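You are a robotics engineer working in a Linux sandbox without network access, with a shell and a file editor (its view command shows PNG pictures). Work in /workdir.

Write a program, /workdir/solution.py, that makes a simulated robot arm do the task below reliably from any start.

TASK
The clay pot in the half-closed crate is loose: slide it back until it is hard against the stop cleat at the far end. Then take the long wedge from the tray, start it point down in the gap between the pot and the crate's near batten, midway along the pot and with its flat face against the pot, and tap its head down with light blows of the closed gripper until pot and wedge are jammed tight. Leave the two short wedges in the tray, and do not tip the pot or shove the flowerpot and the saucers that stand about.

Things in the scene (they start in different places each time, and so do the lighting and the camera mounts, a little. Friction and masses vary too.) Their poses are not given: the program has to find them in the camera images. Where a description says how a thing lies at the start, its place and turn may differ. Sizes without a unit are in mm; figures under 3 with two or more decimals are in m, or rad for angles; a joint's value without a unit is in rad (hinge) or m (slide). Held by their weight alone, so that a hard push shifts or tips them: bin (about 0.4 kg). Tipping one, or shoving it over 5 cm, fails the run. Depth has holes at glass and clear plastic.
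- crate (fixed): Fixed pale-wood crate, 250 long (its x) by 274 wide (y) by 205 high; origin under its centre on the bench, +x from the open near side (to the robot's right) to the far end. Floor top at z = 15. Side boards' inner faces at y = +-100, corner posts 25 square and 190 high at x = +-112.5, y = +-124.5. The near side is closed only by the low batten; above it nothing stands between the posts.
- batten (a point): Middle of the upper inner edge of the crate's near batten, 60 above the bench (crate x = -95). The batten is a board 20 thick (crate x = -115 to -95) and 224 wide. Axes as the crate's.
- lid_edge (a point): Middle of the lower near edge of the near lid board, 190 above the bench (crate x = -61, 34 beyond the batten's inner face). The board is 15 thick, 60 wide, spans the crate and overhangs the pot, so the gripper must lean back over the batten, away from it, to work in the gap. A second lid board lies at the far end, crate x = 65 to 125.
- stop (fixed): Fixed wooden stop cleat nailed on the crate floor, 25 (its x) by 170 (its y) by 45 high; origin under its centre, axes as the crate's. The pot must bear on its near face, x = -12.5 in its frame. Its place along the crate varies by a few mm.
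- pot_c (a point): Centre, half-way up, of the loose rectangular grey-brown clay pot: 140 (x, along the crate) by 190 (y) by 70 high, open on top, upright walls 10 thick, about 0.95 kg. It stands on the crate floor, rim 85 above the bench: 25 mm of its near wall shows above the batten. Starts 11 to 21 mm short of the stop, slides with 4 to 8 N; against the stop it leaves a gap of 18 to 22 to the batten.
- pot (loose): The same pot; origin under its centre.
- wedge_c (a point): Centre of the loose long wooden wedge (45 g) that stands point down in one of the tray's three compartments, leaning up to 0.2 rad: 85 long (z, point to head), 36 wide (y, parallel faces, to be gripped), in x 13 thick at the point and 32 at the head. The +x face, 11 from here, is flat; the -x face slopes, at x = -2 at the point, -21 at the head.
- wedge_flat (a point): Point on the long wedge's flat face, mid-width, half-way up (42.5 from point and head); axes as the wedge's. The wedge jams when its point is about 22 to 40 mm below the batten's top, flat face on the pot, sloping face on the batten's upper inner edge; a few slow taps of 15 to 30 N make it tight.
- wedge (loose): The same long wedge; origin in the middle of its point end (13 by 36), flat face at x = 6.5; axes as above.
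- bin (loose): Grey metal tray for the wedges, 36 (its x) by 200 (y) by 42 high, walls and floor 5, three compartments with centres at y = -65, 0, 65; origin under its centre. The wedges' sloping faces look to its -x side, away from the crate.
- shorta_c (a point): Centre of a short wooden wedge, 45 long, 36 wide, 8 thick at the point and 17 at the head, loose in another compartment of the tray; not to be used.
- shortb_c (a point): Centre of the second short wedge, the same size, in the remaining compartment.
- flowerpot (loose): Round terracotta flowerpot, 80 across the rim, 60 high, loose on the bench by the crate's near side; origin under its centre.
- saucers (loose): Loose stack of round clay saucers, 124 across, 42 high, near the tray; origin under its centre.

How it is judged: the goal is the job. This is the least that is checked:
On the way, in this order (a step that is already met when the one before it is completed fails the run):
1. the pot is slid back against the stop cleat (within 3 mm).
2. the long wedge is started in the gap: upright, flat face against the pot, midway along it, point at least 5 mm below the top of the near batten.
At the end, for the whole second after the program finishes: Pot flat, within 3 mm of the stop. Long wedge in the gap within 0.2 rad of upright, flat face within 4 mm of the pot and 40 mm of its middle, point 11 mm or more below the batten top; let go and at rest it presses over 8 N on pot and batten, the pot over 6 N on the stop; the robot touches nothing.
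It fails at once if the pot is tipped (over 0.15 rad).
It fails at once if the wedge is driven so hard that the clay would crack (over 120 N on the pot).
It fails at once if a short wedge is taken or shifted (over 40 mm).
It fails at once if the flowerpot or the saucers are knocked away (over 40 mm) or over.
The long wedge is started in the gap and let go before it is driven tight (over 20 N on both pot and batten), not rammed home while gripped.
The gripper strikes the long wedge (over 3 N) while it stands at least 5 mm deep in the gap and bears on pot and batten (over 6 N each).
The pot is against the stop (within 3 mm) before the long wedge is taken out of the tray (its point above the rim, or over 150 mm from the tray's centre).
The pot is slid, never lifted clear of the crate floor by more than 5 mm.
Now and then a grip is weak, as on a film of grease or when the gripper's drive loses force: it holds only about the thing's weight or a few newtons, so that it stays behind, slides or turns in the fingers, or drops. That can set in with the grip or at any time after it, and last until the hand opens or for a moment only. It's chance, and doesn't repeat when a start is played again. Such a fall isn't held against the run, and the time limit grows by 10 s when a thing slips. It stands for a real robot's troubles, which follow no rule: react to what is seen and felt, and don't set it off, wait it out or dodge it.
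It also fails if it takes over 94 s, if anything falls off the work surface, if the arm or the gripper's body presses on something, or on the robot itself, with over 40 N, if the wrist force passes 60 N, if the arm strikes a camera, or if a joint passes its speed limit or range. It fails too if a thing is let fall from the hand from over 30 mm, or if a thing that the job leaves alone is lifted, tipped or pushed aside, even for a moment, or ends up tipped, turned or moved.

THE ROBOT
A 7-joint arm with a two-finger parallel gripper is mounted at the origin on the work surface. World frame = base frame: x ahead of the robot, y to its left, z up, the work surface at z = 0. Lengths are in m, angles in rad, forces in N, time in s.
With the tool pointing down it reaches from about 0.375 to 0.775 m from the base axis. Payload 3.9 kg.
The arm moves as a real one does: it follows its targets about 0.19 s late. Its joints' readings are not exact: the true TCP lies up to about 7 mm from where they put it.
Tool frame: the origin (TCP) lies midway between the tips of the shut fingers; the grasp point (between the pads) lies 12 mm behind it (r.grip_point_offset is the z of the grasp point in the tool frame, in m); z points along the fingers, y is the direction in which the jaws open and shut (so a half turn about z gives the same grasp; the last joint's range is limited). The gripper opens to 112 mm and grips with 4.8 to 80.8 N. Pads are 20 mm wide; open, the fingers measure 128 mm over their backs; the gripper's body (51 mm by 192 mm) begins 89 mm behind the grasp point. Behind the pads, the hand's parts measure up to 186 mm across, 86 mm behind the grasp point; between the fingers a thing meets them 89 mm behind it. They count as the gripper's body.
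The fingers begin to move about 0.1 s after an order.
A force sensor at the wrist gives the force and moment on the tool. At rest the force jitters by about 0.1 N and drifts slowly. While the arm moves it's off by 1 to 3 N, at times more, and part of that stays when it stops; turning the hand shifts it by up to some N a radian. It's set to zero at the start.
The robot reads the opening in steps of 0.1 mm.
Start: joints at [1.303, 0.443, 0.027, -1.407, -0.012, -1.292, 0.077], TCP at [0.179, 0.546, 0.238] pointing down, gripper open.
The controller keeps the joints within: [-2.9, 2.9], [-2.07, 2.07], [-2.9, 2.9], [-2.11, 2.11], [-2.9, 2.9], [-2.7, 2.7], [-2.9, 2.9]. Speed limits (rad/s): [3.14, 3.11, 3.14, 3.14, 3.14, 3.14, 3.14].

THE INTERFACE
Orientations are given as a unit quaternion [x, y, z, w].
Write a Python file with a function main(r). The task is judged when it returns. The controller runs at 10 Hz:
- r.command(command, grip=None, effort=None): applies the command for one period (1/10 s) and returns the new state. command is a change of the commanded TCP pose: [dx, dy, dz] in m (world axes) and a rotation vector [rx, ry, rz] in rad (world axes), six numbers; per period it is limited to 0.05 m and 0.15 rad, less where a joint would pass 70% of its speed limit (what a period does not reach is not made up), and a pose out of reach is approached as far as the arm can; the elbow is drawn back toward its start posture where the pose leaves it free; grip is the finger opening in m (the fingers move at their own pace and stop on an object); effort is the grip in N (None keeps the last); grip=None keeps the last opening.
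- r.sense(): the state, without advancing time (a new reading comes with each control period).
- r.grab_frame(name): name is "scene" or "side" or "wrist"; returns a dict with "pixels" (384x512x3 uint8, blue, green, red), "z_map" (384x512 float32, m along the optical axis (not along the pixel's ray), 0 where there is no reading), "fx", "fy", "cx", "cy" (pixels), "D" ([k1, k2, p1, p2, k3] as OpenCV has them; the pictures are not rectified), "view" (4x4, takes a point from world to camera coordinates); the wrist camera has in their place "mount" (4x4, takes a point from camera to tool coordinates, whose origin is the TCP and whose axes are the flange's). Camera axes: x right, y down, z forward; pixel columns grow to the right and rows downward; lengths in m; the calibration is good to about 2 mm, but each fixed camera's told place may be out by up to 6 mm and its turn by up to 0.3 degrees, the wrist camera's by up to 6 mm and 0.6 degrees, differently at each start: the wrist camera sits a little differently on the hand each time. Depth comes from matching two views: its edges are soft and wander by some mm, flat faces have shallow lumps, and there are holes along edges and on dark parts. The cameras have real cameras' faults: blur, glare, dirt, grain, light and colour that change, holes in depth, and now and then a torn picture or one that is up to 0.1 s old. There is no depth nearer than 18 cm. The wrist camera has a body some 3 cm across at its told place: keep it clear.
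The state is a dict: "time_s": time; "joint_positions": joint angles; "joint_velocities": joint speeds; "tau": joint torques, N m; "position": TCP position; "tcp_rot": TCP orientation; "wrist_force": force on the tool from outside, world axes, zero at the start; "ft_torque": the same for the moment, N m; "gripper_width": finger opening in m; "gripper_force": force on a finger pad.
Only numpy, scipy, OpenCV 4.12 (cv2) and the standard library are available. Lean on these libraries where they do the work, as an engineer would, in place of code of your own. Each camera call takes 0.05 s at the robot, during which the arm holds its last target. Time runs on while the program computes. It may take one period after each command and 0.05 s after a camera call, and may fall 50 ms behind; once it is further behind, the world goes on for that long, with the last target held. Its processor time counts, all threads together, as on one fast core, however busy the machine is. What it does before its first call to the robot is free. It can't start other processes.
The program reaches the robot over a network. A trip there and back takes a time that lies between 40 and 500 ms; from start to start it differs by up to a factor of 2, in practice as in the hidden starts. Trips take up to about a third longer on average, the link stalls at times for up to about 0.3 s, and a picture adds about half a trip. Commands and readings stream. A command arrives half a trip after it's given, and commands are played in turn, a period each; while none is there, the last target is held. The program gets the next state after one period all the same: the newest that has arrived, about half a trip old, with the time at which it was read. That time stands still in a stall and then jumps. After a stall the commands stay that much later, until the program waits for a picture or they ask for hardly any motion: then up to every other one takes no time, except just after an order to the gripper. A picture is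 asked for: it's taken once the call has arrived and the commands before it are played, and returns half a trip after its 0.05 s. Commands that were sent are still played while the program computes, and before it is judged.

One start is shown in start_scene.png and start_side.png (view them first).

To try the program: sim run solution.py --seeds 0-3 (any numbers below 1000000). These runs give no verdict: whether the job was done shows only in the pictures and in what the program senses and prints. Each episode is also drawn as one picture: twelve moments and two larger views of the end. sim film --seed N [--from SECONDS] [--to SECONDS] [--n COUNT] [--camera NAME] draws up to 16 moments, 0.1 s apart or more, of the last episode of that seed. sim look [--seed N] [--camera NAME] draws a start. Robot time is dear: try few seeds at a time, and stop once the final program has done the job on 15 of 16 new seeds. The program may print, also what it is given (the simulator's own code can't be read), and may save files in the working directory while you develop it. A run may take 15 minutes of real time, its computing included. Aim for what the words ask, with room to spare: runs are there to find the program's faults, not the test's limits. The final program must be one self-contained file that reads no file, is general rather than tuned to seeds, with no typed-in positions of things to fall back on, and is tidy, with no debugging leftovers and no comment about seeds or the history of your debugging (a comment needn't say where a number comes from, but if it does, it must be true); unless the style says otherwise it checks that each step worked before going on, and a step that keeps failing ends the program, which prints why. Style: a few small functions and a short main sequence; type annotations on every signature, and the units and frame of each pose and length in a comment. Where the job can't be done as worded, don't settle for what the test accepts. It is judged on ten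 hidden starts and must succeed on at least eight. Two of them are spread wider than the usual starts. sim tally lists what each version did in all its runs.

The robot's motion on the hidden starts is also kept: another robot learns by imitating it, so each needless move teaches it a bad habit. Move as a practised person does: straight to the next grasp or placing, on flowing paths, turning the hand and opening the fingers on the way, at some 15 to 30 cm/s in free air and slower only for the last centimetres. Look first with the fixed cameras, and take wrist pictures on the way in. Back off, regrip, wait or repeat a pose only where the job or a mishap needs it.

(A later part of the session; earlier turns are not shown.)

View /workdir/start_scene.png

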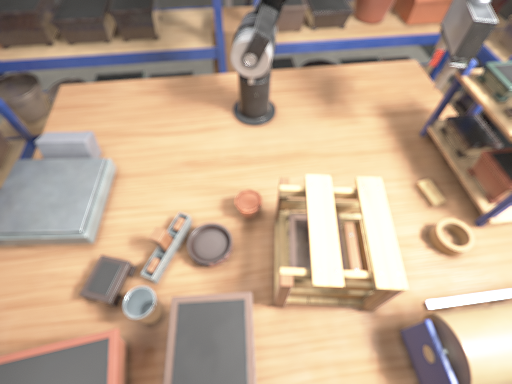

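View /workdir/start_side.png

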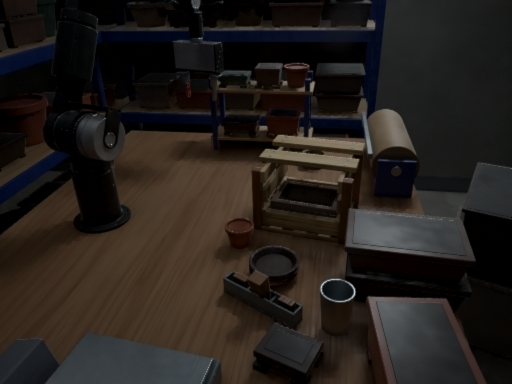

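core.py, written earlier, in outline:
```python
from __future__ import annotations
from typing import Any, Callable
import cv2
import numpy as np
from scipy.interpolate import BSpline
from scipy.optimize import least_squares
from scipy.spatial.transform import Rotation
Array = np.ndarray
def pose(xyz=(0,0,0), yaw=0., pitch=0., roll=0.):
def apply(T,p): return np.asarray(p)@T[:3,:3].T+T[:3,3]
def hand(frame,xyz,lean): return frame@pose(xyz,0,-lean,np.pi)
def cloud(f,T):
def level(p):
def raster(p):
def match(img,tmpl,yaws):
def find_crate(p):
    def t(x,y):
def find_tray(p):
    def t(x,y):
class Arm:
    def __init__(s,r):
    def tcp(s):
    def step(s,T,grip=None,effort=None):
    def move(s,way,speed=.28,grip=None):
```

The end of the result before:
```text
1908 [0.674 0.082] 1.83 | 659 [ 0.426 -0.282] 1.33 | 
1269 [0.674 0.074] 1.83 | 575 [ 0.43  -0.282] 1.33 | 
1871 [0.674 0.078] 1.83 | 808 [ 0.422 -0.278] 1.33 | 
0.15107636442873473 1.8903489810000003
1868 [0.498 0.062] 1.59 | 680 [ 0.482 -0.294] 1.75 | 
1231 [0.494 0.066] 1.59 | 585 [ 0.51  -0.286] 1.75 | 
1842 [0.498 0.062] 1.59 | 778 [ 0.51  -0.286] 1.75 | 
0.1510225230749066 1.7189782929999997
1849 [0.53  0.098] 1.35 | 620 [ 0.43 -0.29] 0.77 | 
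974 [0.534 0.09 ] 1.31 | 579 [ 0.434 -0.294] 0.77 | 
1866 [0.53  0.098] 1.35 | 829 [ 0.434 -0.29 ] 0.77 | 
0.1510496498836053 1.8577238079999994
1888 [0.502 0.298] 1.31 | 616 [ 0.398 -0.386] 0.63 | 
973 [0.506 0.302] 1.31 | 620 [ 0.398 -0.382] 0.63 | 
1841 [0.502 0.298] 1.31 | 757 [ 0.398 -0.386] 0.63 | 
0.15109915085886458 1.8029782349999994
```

```bash
cd /workdir; cat > ex1_body.py <<'E'
def main(r):
    np.set_printoptions(precision=4,suppress=True,linewidth=150)
    fs=[r.grab_frame(n) for n in('scene','side')]
    p=np.vstack([level(cloud(f,np.linalg.inv(f['view']))) for f in fs])
    C=find_crate(p)[1]; B=find_tray(p)[1]
    a=Arm(r)
    def snap(name):
        a.hold(4); r.grab_frame('wrist'); a.hold(1); print(name,a.state['time_s'],a.tcp()[:3,3]-a.target[:3,3],Rotation.from_matrix(a.tcp()[:3,:3]@a.target[:3,:3].T).as_rotvec(),a.state['joint_positions'],a.state['wrist_force'])
    L=.7
    up=a.target.copy(); up[2,3]+=.04; up[1,3]-=.1
    a.move([up,hand(C,(-.2,0,.3),L),hand(C,(-.17,0,.17),L)]); snap('look')
    a.move([hand(C,(-.125,0,.11),L)],grip=0); a.hold(5); snap('look2')
    a.move([hand(C,(-.115,0,.076),L)],.1); a.hold(5)
    f0=a.state['wrist_force']
    for i in range(60):
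        a.step(pose(C[:3,0]*.001)@a.target)
        f=(a.state['wrist_force']-f0)@C[:3,:3]
        print(a.state['time_s'],apply(np.linalg.inv(C),a.target[:3,3]),apply(np.linalg.inv(C),a.state['position']),f)
        if np.linalg.norm(f)>12: break
    for i in range(8):
        a.hold(1); print(apply(np.linalg.inv(C),a.state['position']),(a.state['wrist_force']-f0)@C[:3,:3])
    a.move([hand(C,(-.115,0,.085),L),hand(C,(-.17,0,.17),L)]); snap('after')
    a.move([hand(B,(0.02,0,.17),0.)],grip=.08); snap('tray0')
    a.move([hand(B,(-.055,0,.15),.55)]); snap('tray1')
    a.move([hand(B,(-.035,0,.12),.55)]); snap('tray2')
E
cat core.py ex1_body.py rec.py > dev.py; sim run dev.py --seeds 1-2
```

```text
seed 1: ran (22.79 s, 0.34 s of it while the program computed)
  peaks (forces smoothed over 0.04 s; joint_speed as a share of its limit): {'wrist_N': 52.01, 'joint_speed': 0.57}
  printed:
    look 4.5667 [ 0.0004  0.0003 -0.0002] [ 0.0017  0.0002 -0.0007] [ 0.167   0.4102 -0.4143 -1.9094  1.0149 -1.1053 -2.1293] [ 0.0023 -0.785  -1.8324]
    look2 6.75 [-0.0002  0.0011  0.0003] [ 0.001  -0.0006  0.0019] [ 0.172   0.5014 -0.3041 -1.9565  1.1284 -0.9593 -2.2128] [-0.1624 -0.6572 -1.5938]
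    7.95 [-0.114 -0.     0.076] [-0.1151 -0.0002  0.0766] [-0.1345 -0.3219  0.05  ]
    8.05 [-0.113 -0.     0.076] [-0.1151 -0.0002  0.0766] [-0.0982 -0.1791  0.0353]
    8.1583 [-0.112 -0.     0.076] [-0.115  -0.0002  0.0766] [-0.1118 -0.349   0.0577]
    8.25 [-0.111 -0.     0.076] [-0.1149 -0.0003  0.0766] [-0.1948 -0.077   0.0131]
    8.35 [-0.11  -0.     0.076] [-0.1147 -0.0005  0.0765] [-0.2613 -0.0961  0.0474]
    8.45 [-0.109 -0.     0.076] [-0.1145 -0.0008  0.0764] [-0.1179 -0.2388 -0.1226]
    8.55 [-0.108 -0.     0.076] [-0.1143 -0.0009  0.0761] [-0.3205 -0.1024  0.0801]
    8.65 [-0.107 -0.     0.076] [-0.1131 -0.0004  0.0757] [-0.1932  0.2273 -0.122 ]
    8.75 [-0.106 -0.     0.076] [-0.1115  0.0004  0.0756] [-0.1064 -0.1654 -0.1161]
    8.85 [-0.105 -0.     0.076] [-0.11    0.001   0.0755] [-0.3241 -0.0691  0.0153]
    8.95 [-0.104 -0.     0.076] [-0.1088  0.0015  0.0754] [-0.2283  0.4067 -0.3792]
    9.05 [-0.103 -0.     0.076] [-0.1075  0.0011  0.0757] [-0.1281 -0.3122 -0.3834]
    9.15 [-0.102 -0.     0.076] [-0.1063  0.0006  0.0759] [-0.2975 -0.1411  0.1382]
    9.25 [-0.101 -0.     0.076] [-0.1052  0.0003  0.0761] [-0.0424 -0.2566  0.0179]
    9.3583 [-0.1   -0.     0.076] [-0.1041  0.0002  0.0761] [-0.3033  0.0815 -0.0739]
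    9.45 [-0.099 -0.     0.076] [-0.1031  0.0001  0.0762] [-0.0739  0.1654 -0.2113]
    9.55 [-0.098 -0.     0.076] [-0.1021  0.      0.0763] [ 0.1123 -0.0907 -0.0434]
    9.65 [-0.097 -0.     0.076] [-0.1011  0.      0.0763] [-0.2562 -0.1664 -0.0291]
    9.75 [-0.096 -0.     0.076] [-0.1003 -0.0001  0.0763] [-2.2812  0.4265  1.029 ]
    9.85 [-0.095 -0.     0.076] [-0.0998 -0.0002  0.0762] [-2.9267  0.3291  1.7204]
    9.95 [-0.094 -0.     0.076] [-0.0986 -0.0003  0.0763] [-2.5481  0.2125  0.1326]
    10.0583 [-0.093 -0.     0.076] [-0.0973 -0.0003  0.0763] [-2.256  -0.2527 -0.0831]
    10.1583 [-0.092 -0.     0.076] [-0.0962 -0.0002  0.0764] [-2.4359 -0.1454 -0.3572]
    10.25 [-0.091 -0.     0.076] [-0.0952 -0.0002  0.0764] [-2.2418 -0.3432 -0.8866]
    10.35 [-0.09  -0.     0.076] [-0.0941 -0.0001  0.0765] [-2.2674 -0.3154 -1.2881]
    10.45 [-0.089 -0.     0.076] [-0.0931 -0.0001  0.0765] [-1.953  -0.1987 -1.2897]
    10.55 [-0.088 -0.     0.076] [-0.0921 -0.0001  0.0764] [-2.4215 -0.2815 -0.592 ]
    10.65 [-0.087 -0.     0.076] [-0.091  -0.0001  0.0763] [-2.4426 -0.2528  0.1109]
    10.75 [-0.086 -0.     0.076] [-0.0901 -0.0001  0.0763] [-2.389  -0.2374  0.0891]
    10.85 [-0.085 -0.     0.076] [-0.0891 -0.0001  0.0763] [-2.2276 -0.0163  0.4764]
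    10.95 [-0.084 -0.     0.076] [-0.0881 -0.0001  0.0763] [-2.1944 -0.3452  0.4171]
    11.05 [-0.083 -0.     0.076] [-0.0871 -0.0001  0.0764] [-2.38   -0.0703  0.3792]
    11.15 [-0.082 -0.     0.076] [-0.0861 -0.0001  0.0764] [-2.4132 -0.3506 -0.1025]
    11.2417 [-0.081 -0.     0.076] [-0.0851 -0.0001  0.0764] [-2.3602 -0.1015  0.24  ]
    11.35 [-0.08  -0.     0.076] [-0.0841 -0.0001  0.0764] [-2.3006 -0.2854  0.209 ]
    11.45 [-0.079 -0.     0.076] [-0.0831 -0.0001  0.0764] [-2.9704 -0.2835  0.4204]
    11.55 [-0.078 -0.     0.076] [-0.0825  0.0001  0.0762] [-6.5446  1.3883  3.0725]
    11.65 [-0.077 -0.     0.076] [-0.082   0.0003  0.0762] [-10.732    2.7577   5.9516]
    [-0.0818  0.0002  0.0761] [-14.7955   4.2877   9.6953]
    [-0.0817  0.0002  0.076 ] [-19.7935   6.1192  14.058 ]
    [-0.0815  0.0002  0.0759] [-24.6605   7.6677  18.43  ]
    [-0.0815  0.0002  0.0758] [-27.2307   8.634   21.0298]
    [-0.0814  0.0002  0.0758] [-29.4336   9.3919  23.0511]
    [-0.0814  0.0002  0.0758] [-31.254    9.8147  24.9022]
    [-0.0813  0.0002  0.0758] [-33.2499  10.1899  26.6356]
    [-0.0813  0.0002  0.0757] [-35.0103  10.6551  28.3608]
    after 14.425 [ 0.     -0.      0.0008] [0.0017 0.0002 0.0005] [ 0.1068  0.3839 -0.3345 -1.9218  0.9823 -1.0798 -2.1063] [-0.0911 -0.7415 -1.7627]
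    tray0 17.7083 [ 0.0006 -0.0002  0.0003] [ 0.0006 -0.0001  0.0004] [-0.4242  0.5658 -0.3741 -1.4763  0.2178 -1.1409 -1.4675] [-1.5523 -0.1694 -0.3111]
    tray1 19.7917 [0.0007 0.0008 0.0008] [ 0.0025 -0.002   0.0015] [-1.1383  0.56   -0.0087 -1.554   0.5846 -1.2181 -2.0383] [-2.3094 -1.4099 -1.3941]
    tray2 21.275 [ 0.0005  0.0008 -0.001 ] [0.0027 0.0003 0.0011] [-1.1575  0.5782  0.0718 -1.6109  0.5665 -1.1205 -2.0219] [-2.1688 -0.9008 -1.4744]
    data/r0417c22b.pkl
seed 2: stopped at 8.68 s: the arm or the gripper's body pressed on something with over 40 N (gripper body/arm wrist3 on pot_stack_c0) (8.68 s, 0.38 s of it while the program computed)
  peaks (forces smoothed over 0.04 s; joint_speed as a share of its limit): {'wrist_N': 41.39, 'joint_speed': 0.52}
  printed:
    look 5.575 [0.0001 0.     0.0005] [ 0.0012 -0.0012  0.0014] [-0.39    1.2093  0.3877 -0.2491  0.29   -2.0219 -1.9323] [-0.111   0.3279 -0.0039]
    look2 7.7083 [ 0.0001 -0.      0.0004] [ 0.0007 -0.     -0.    ] [-0.418   1.1047  0.413  -0.6553  0.2652 -1.7276 -1.9945] [ 0.0086  0.2854 -0.1938]
    data/re1d4cf42.pkl
seed 1 drawn, picture: /workdir/pics/film_6_1.png
seed 2 drawn, picture: /workdir/pics/film_6_2.png
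2 run
```

View /workdir/pics/film_6_1.png

View /workdir/pics/film_6_2.png

```bash
cd /workdir; cat > wr.py <<'E'
import pickle,sys,cv2,numpy as np
rows=[]
for fn in sys.argv[1:]:
    d=pickle.load(open(fn,'rb'))
    for n,f,s,i in d['frames']:
        if n!='wrist': continue
        z=cv2.applyColorMap(np.clip((f['z_map']-.15)/.35*255,0,255).astype(np.uint8),cv2.COLORMAP_TURBO)
        rows.append(np.hstack([f['pixels'],z]))
if len(rows)%2: rows.append(rows[0]*0)
cv2.imwrite('pics/a.png',np.vstack([np.hstack(rows[i:i+2]) for i in range(0,len(rows),2)]))
E
python3 wr.py data/r0417c22b.pkl data/re1d4cf42.pkl
```

View /workdir/pics/a.png

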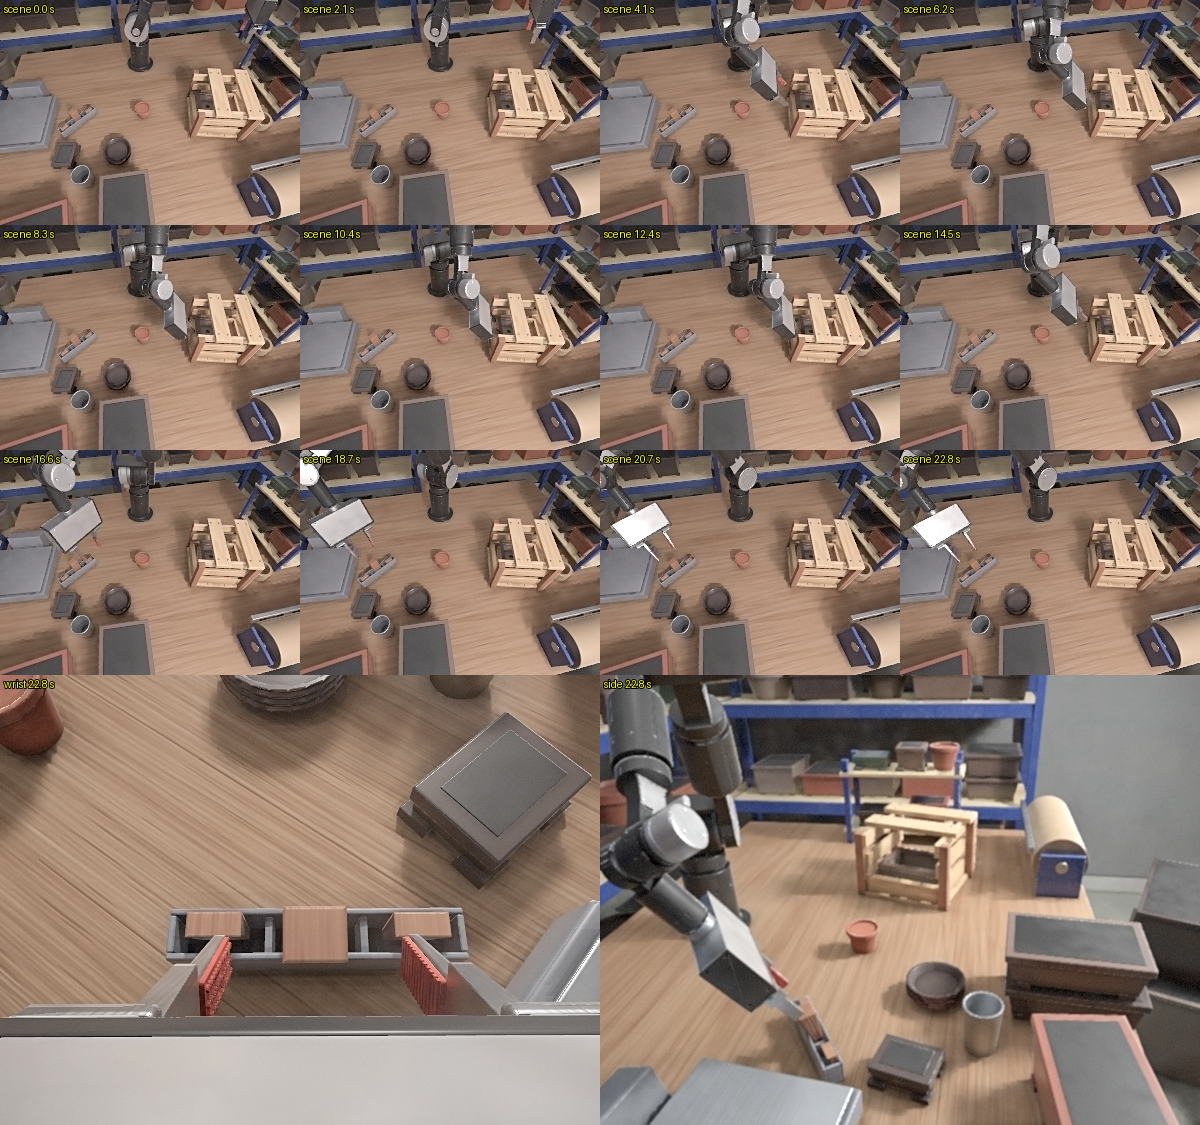

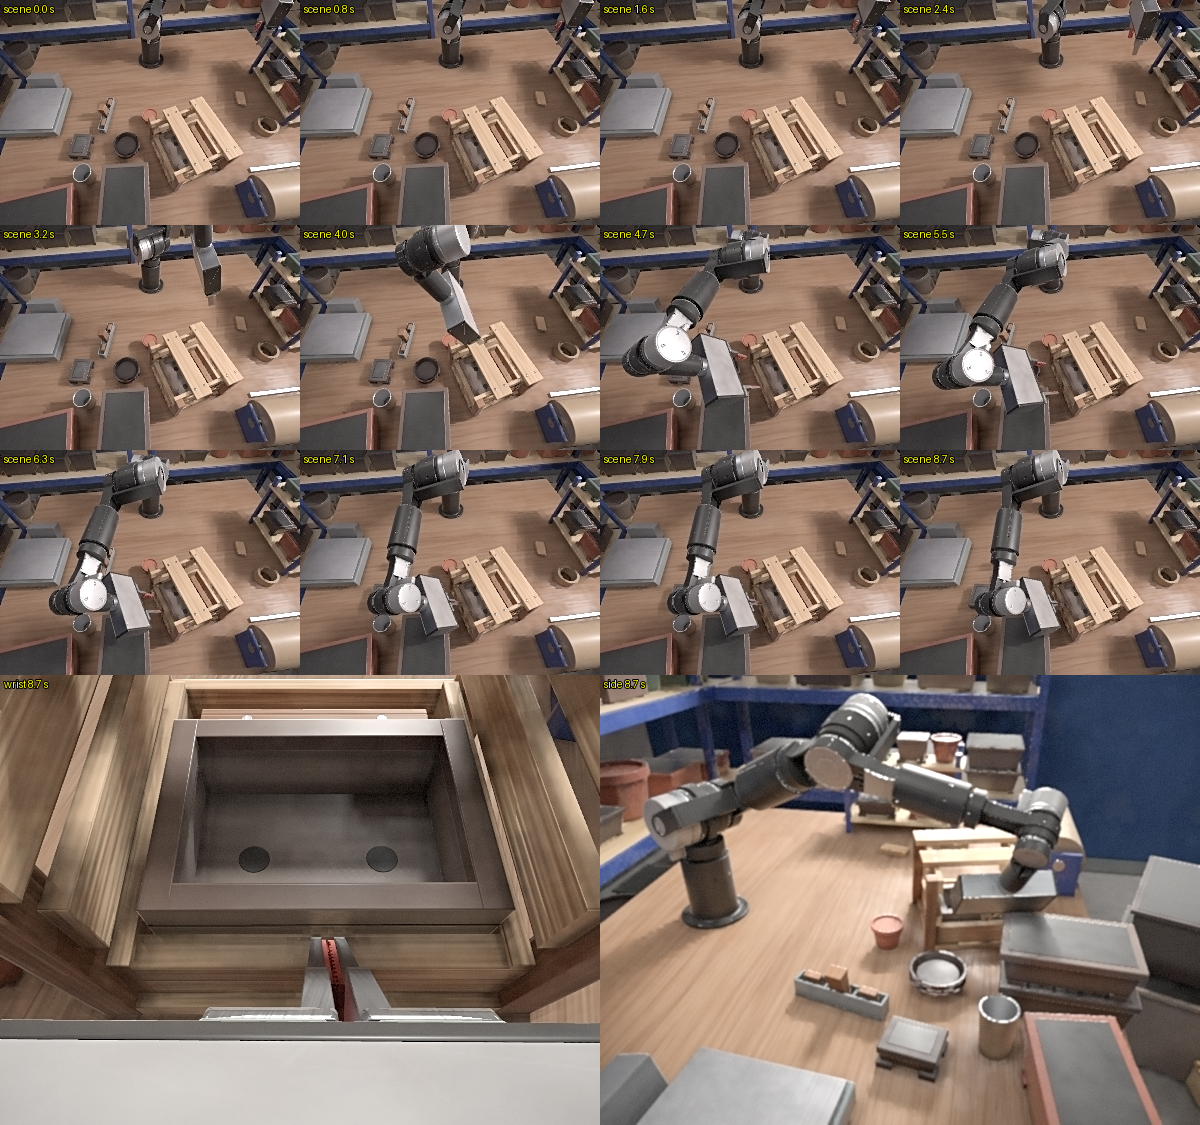

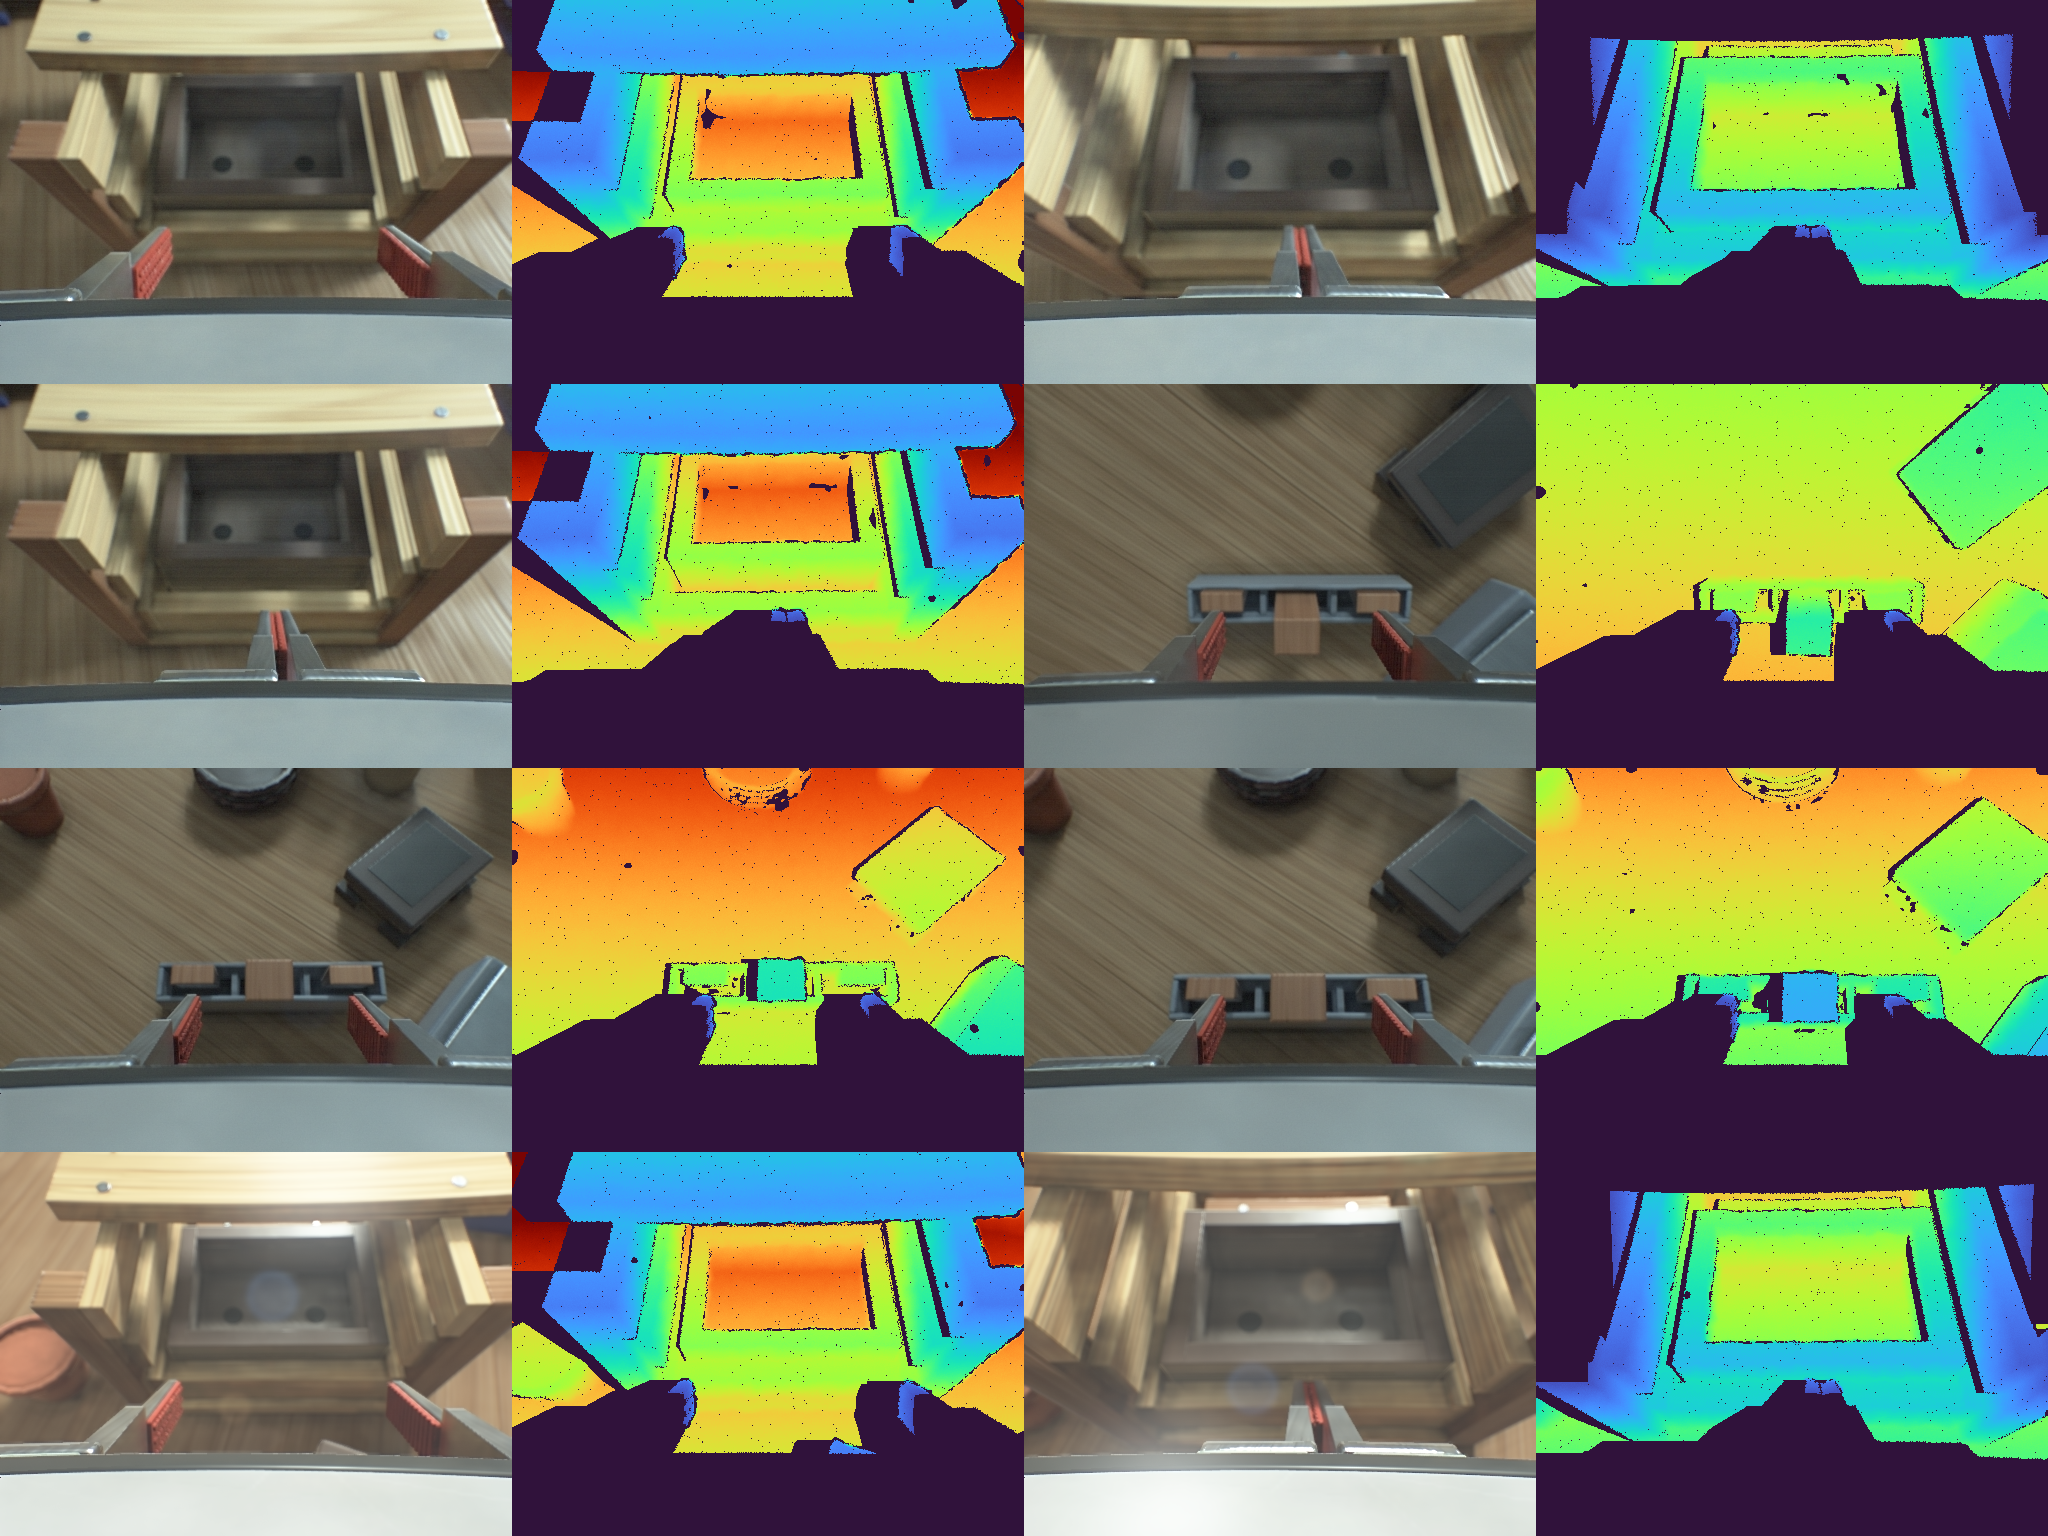

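```bash
cd /workdir; cat > t2.py <<'E'
from core import *
import pickle
def tcp(s):
    T=np.eye(4); T[:3,:3]=Rotation.from_quat(s['tcp_rot']).as_matrix(); T[:3,3]=s['position']; return T
def plot(p,ax,lim,sc,col=None):
    W=int((lim[1]-lim[0])*sc);H=int((lim[3]-lim[2])*sc); im=np.full((H,W,3),255,np.uint8)
    for v in np.arange(np.ceil(lim[0]*100),lim[1]*100):
        x=int((v/100-lim[0])*sc); cv2.line(im,(x,0),(x,H),(200,200,200) if v%5 else (150,150,255)); 
        if v%2==0: cv2.putText(im,str(int(v*10)),(x,12),0,.35,(0,0,0))
    for v in np.arange(np.ceil(lim[2]*100),lim[3]*100):
        y=int((lim[3]-v/100)*sc); cv2.line(im,(0,y),(W,y),(200,200,200) if v%5 else (150,150,255))
        if v%2==0: cv2.putText(im,str(int(v*10)),(0,y),0,.35,(0,0,0))
    for q,c in zip(p,[(0,0,0),(255,0,0),(0,160,0),(0,0,255),(255,0,255)]):
        u=((q[:,ax[0]]-lim[0])*sc).astype(int);v=((lim[3]-q[:,ax[1]])*sc).astype(int); m=(u>=0)&(u<W)&(v>=0)&(v<H); im[v[m],u[m]]=c
    return im
if __name__=='__main__':
  d=pickle.load(open('data/r0417c22b.pkl','rb')); F=d['frames']
  p=np.vstack([level(cloud(f,np.linalg.inv(f['view']))) for n,f,s,i in F[:2]])
  C=find_crate(p)[1];B=find_tray(p)[1]
  W=[cloud(f,tcp(s)@f['mount']) for n,f,s,i in F[2:]]
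  c=[apply(np.linalg.inv(C),w) for w in W[:3]]
  lim=(-.16,.1,-.01,.22)
  a=plot([q[np.abs(q[:,1])<.06] for q in c],(0,2),lim,3600)
  b=plot([q[np.abs(q[:,1])>.095] for q in c[:1]],(0,2),lim,3600)
  e=plot([q[(q[:,0]>-.13)&(q[:,0]<-.03)] for q in c[:1]],(1,2),(-.16,.16,-.01,.22),3600)
  t=[apply(np.linalg.inv(B),w) for w in W[3:]]
  g=plot([q[np.abs(q[:,1])<.013] for q in t],(0,2),(-.05,.05,-.005,.11),7200)
  cv2.imwrite('pics/a.png',np.vstack([np.hstack([a,b])[:826,:1870],np.hstack([e[:826],g[:826]])[:,:1870]]))
  t=[cloud(f,f['mount']) for n,f,s,i in F[2:5]]
  t=[q[q[:,2]<.01] for q in t]
  cv2.imwrite('pics/b.png',np.hstack([plot(t,(0,2),(-.03,.03,-.04,.02),9000),plot(t,(1,2),(-.07,.07,-.04,.02),9000)]))
E
python3 t2.py
cat > kin.py <<'E'
from t2 import *
S=[]
for fn in['data/r0417c22b.pkl','data/re1d4cf42.pkl']: S+=[l[2] for l in pickle.load(open(fn,'rb'))['log']][::3]
Q=np.array([s['joint_positions'] for s in S]);TT=np.array([tcp(s) for s in S])
def fk(x,Q,sg):
    T=np.tile(np.eye(4),(len(Q),1,1)); o=x[:24].reshape(8,3)
    for j in range(7):
        A=np.tile(np.eye(4),(len(Q),1,1));A[:,:3,3]=o[j];A[:,:3,:3]=Rotation.from_rotvec(np.outer(Q[:,j],[0,0,1] if j%2==0 else [0,sg[j//2],0])).as_matrix();T=T@A
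    return T@pose(o[7],x[24])
def res(x,sg):
    T=fk(x,Q,sg); return np.r_[(T[:,:3]-TT[:,:3]).ravel(),1e-3*x[:24]]
if __name__=='__main__':
  for sg in[(1,-1,1),(1,-1,-1),(1,1,1)]:
    r=least_squares(res,np.r_[np.zeros(24),.5],args=(sg,)); print(sg,np.abs(r.fun).max(),r.x[:24].reshape(8,3).round(4).tolist(),r.x[24])
E
python3 kin.py
```

View /workdir/pics/a.png

View /workdir/pics/b.png

```text
(1, -1, 1) 1.911280096999133 [[0.0018, -0.0171, 0.1383], [-0.0411, 0.0438, 0.1383], [0.0686, 0.0438, 0.1731], [-0.0291, -0.0398, 0.1733], [-0.0961, -0.0398, 0.274], [0.4536, -0.0083, 0.274], [-0.0865, -0.0082, 0.0682], [0.0122, -0.019, 0.0685]] 3.1411986508705705
(1, -1, -1) 0.00023280974939887653 [[-0.0, -0.0, 0.1383], [0.0, 0.0382, 0.1383], [-0.0, 0.0382, 0.2328], [0.0, -0.0344, 0.2328], [-0.0, -0.0344, 0.1934], [0.0, -0.0232, 0.1934], [-0.0, -0.0232, 0.1757], [-0.0, -0.0, 0.1757]] 3.141592653589793
(1, 1, 1) 1.3567554942899578 [[-0.0707, -0.0193, 0.0246], [0.3895, 0.0674, 0.0246], [-0.3362, 0.0683, 0.082], [0.4336, -0.0281, 0.082], [-0.1084, -0.0288, 0.0432], [-0.0446, -0.0543, 0.0437], [0.0635, -0.0545, -0.1216], [-0.0756, -0.0831, -0.1211]] 3.1415296553424192
```

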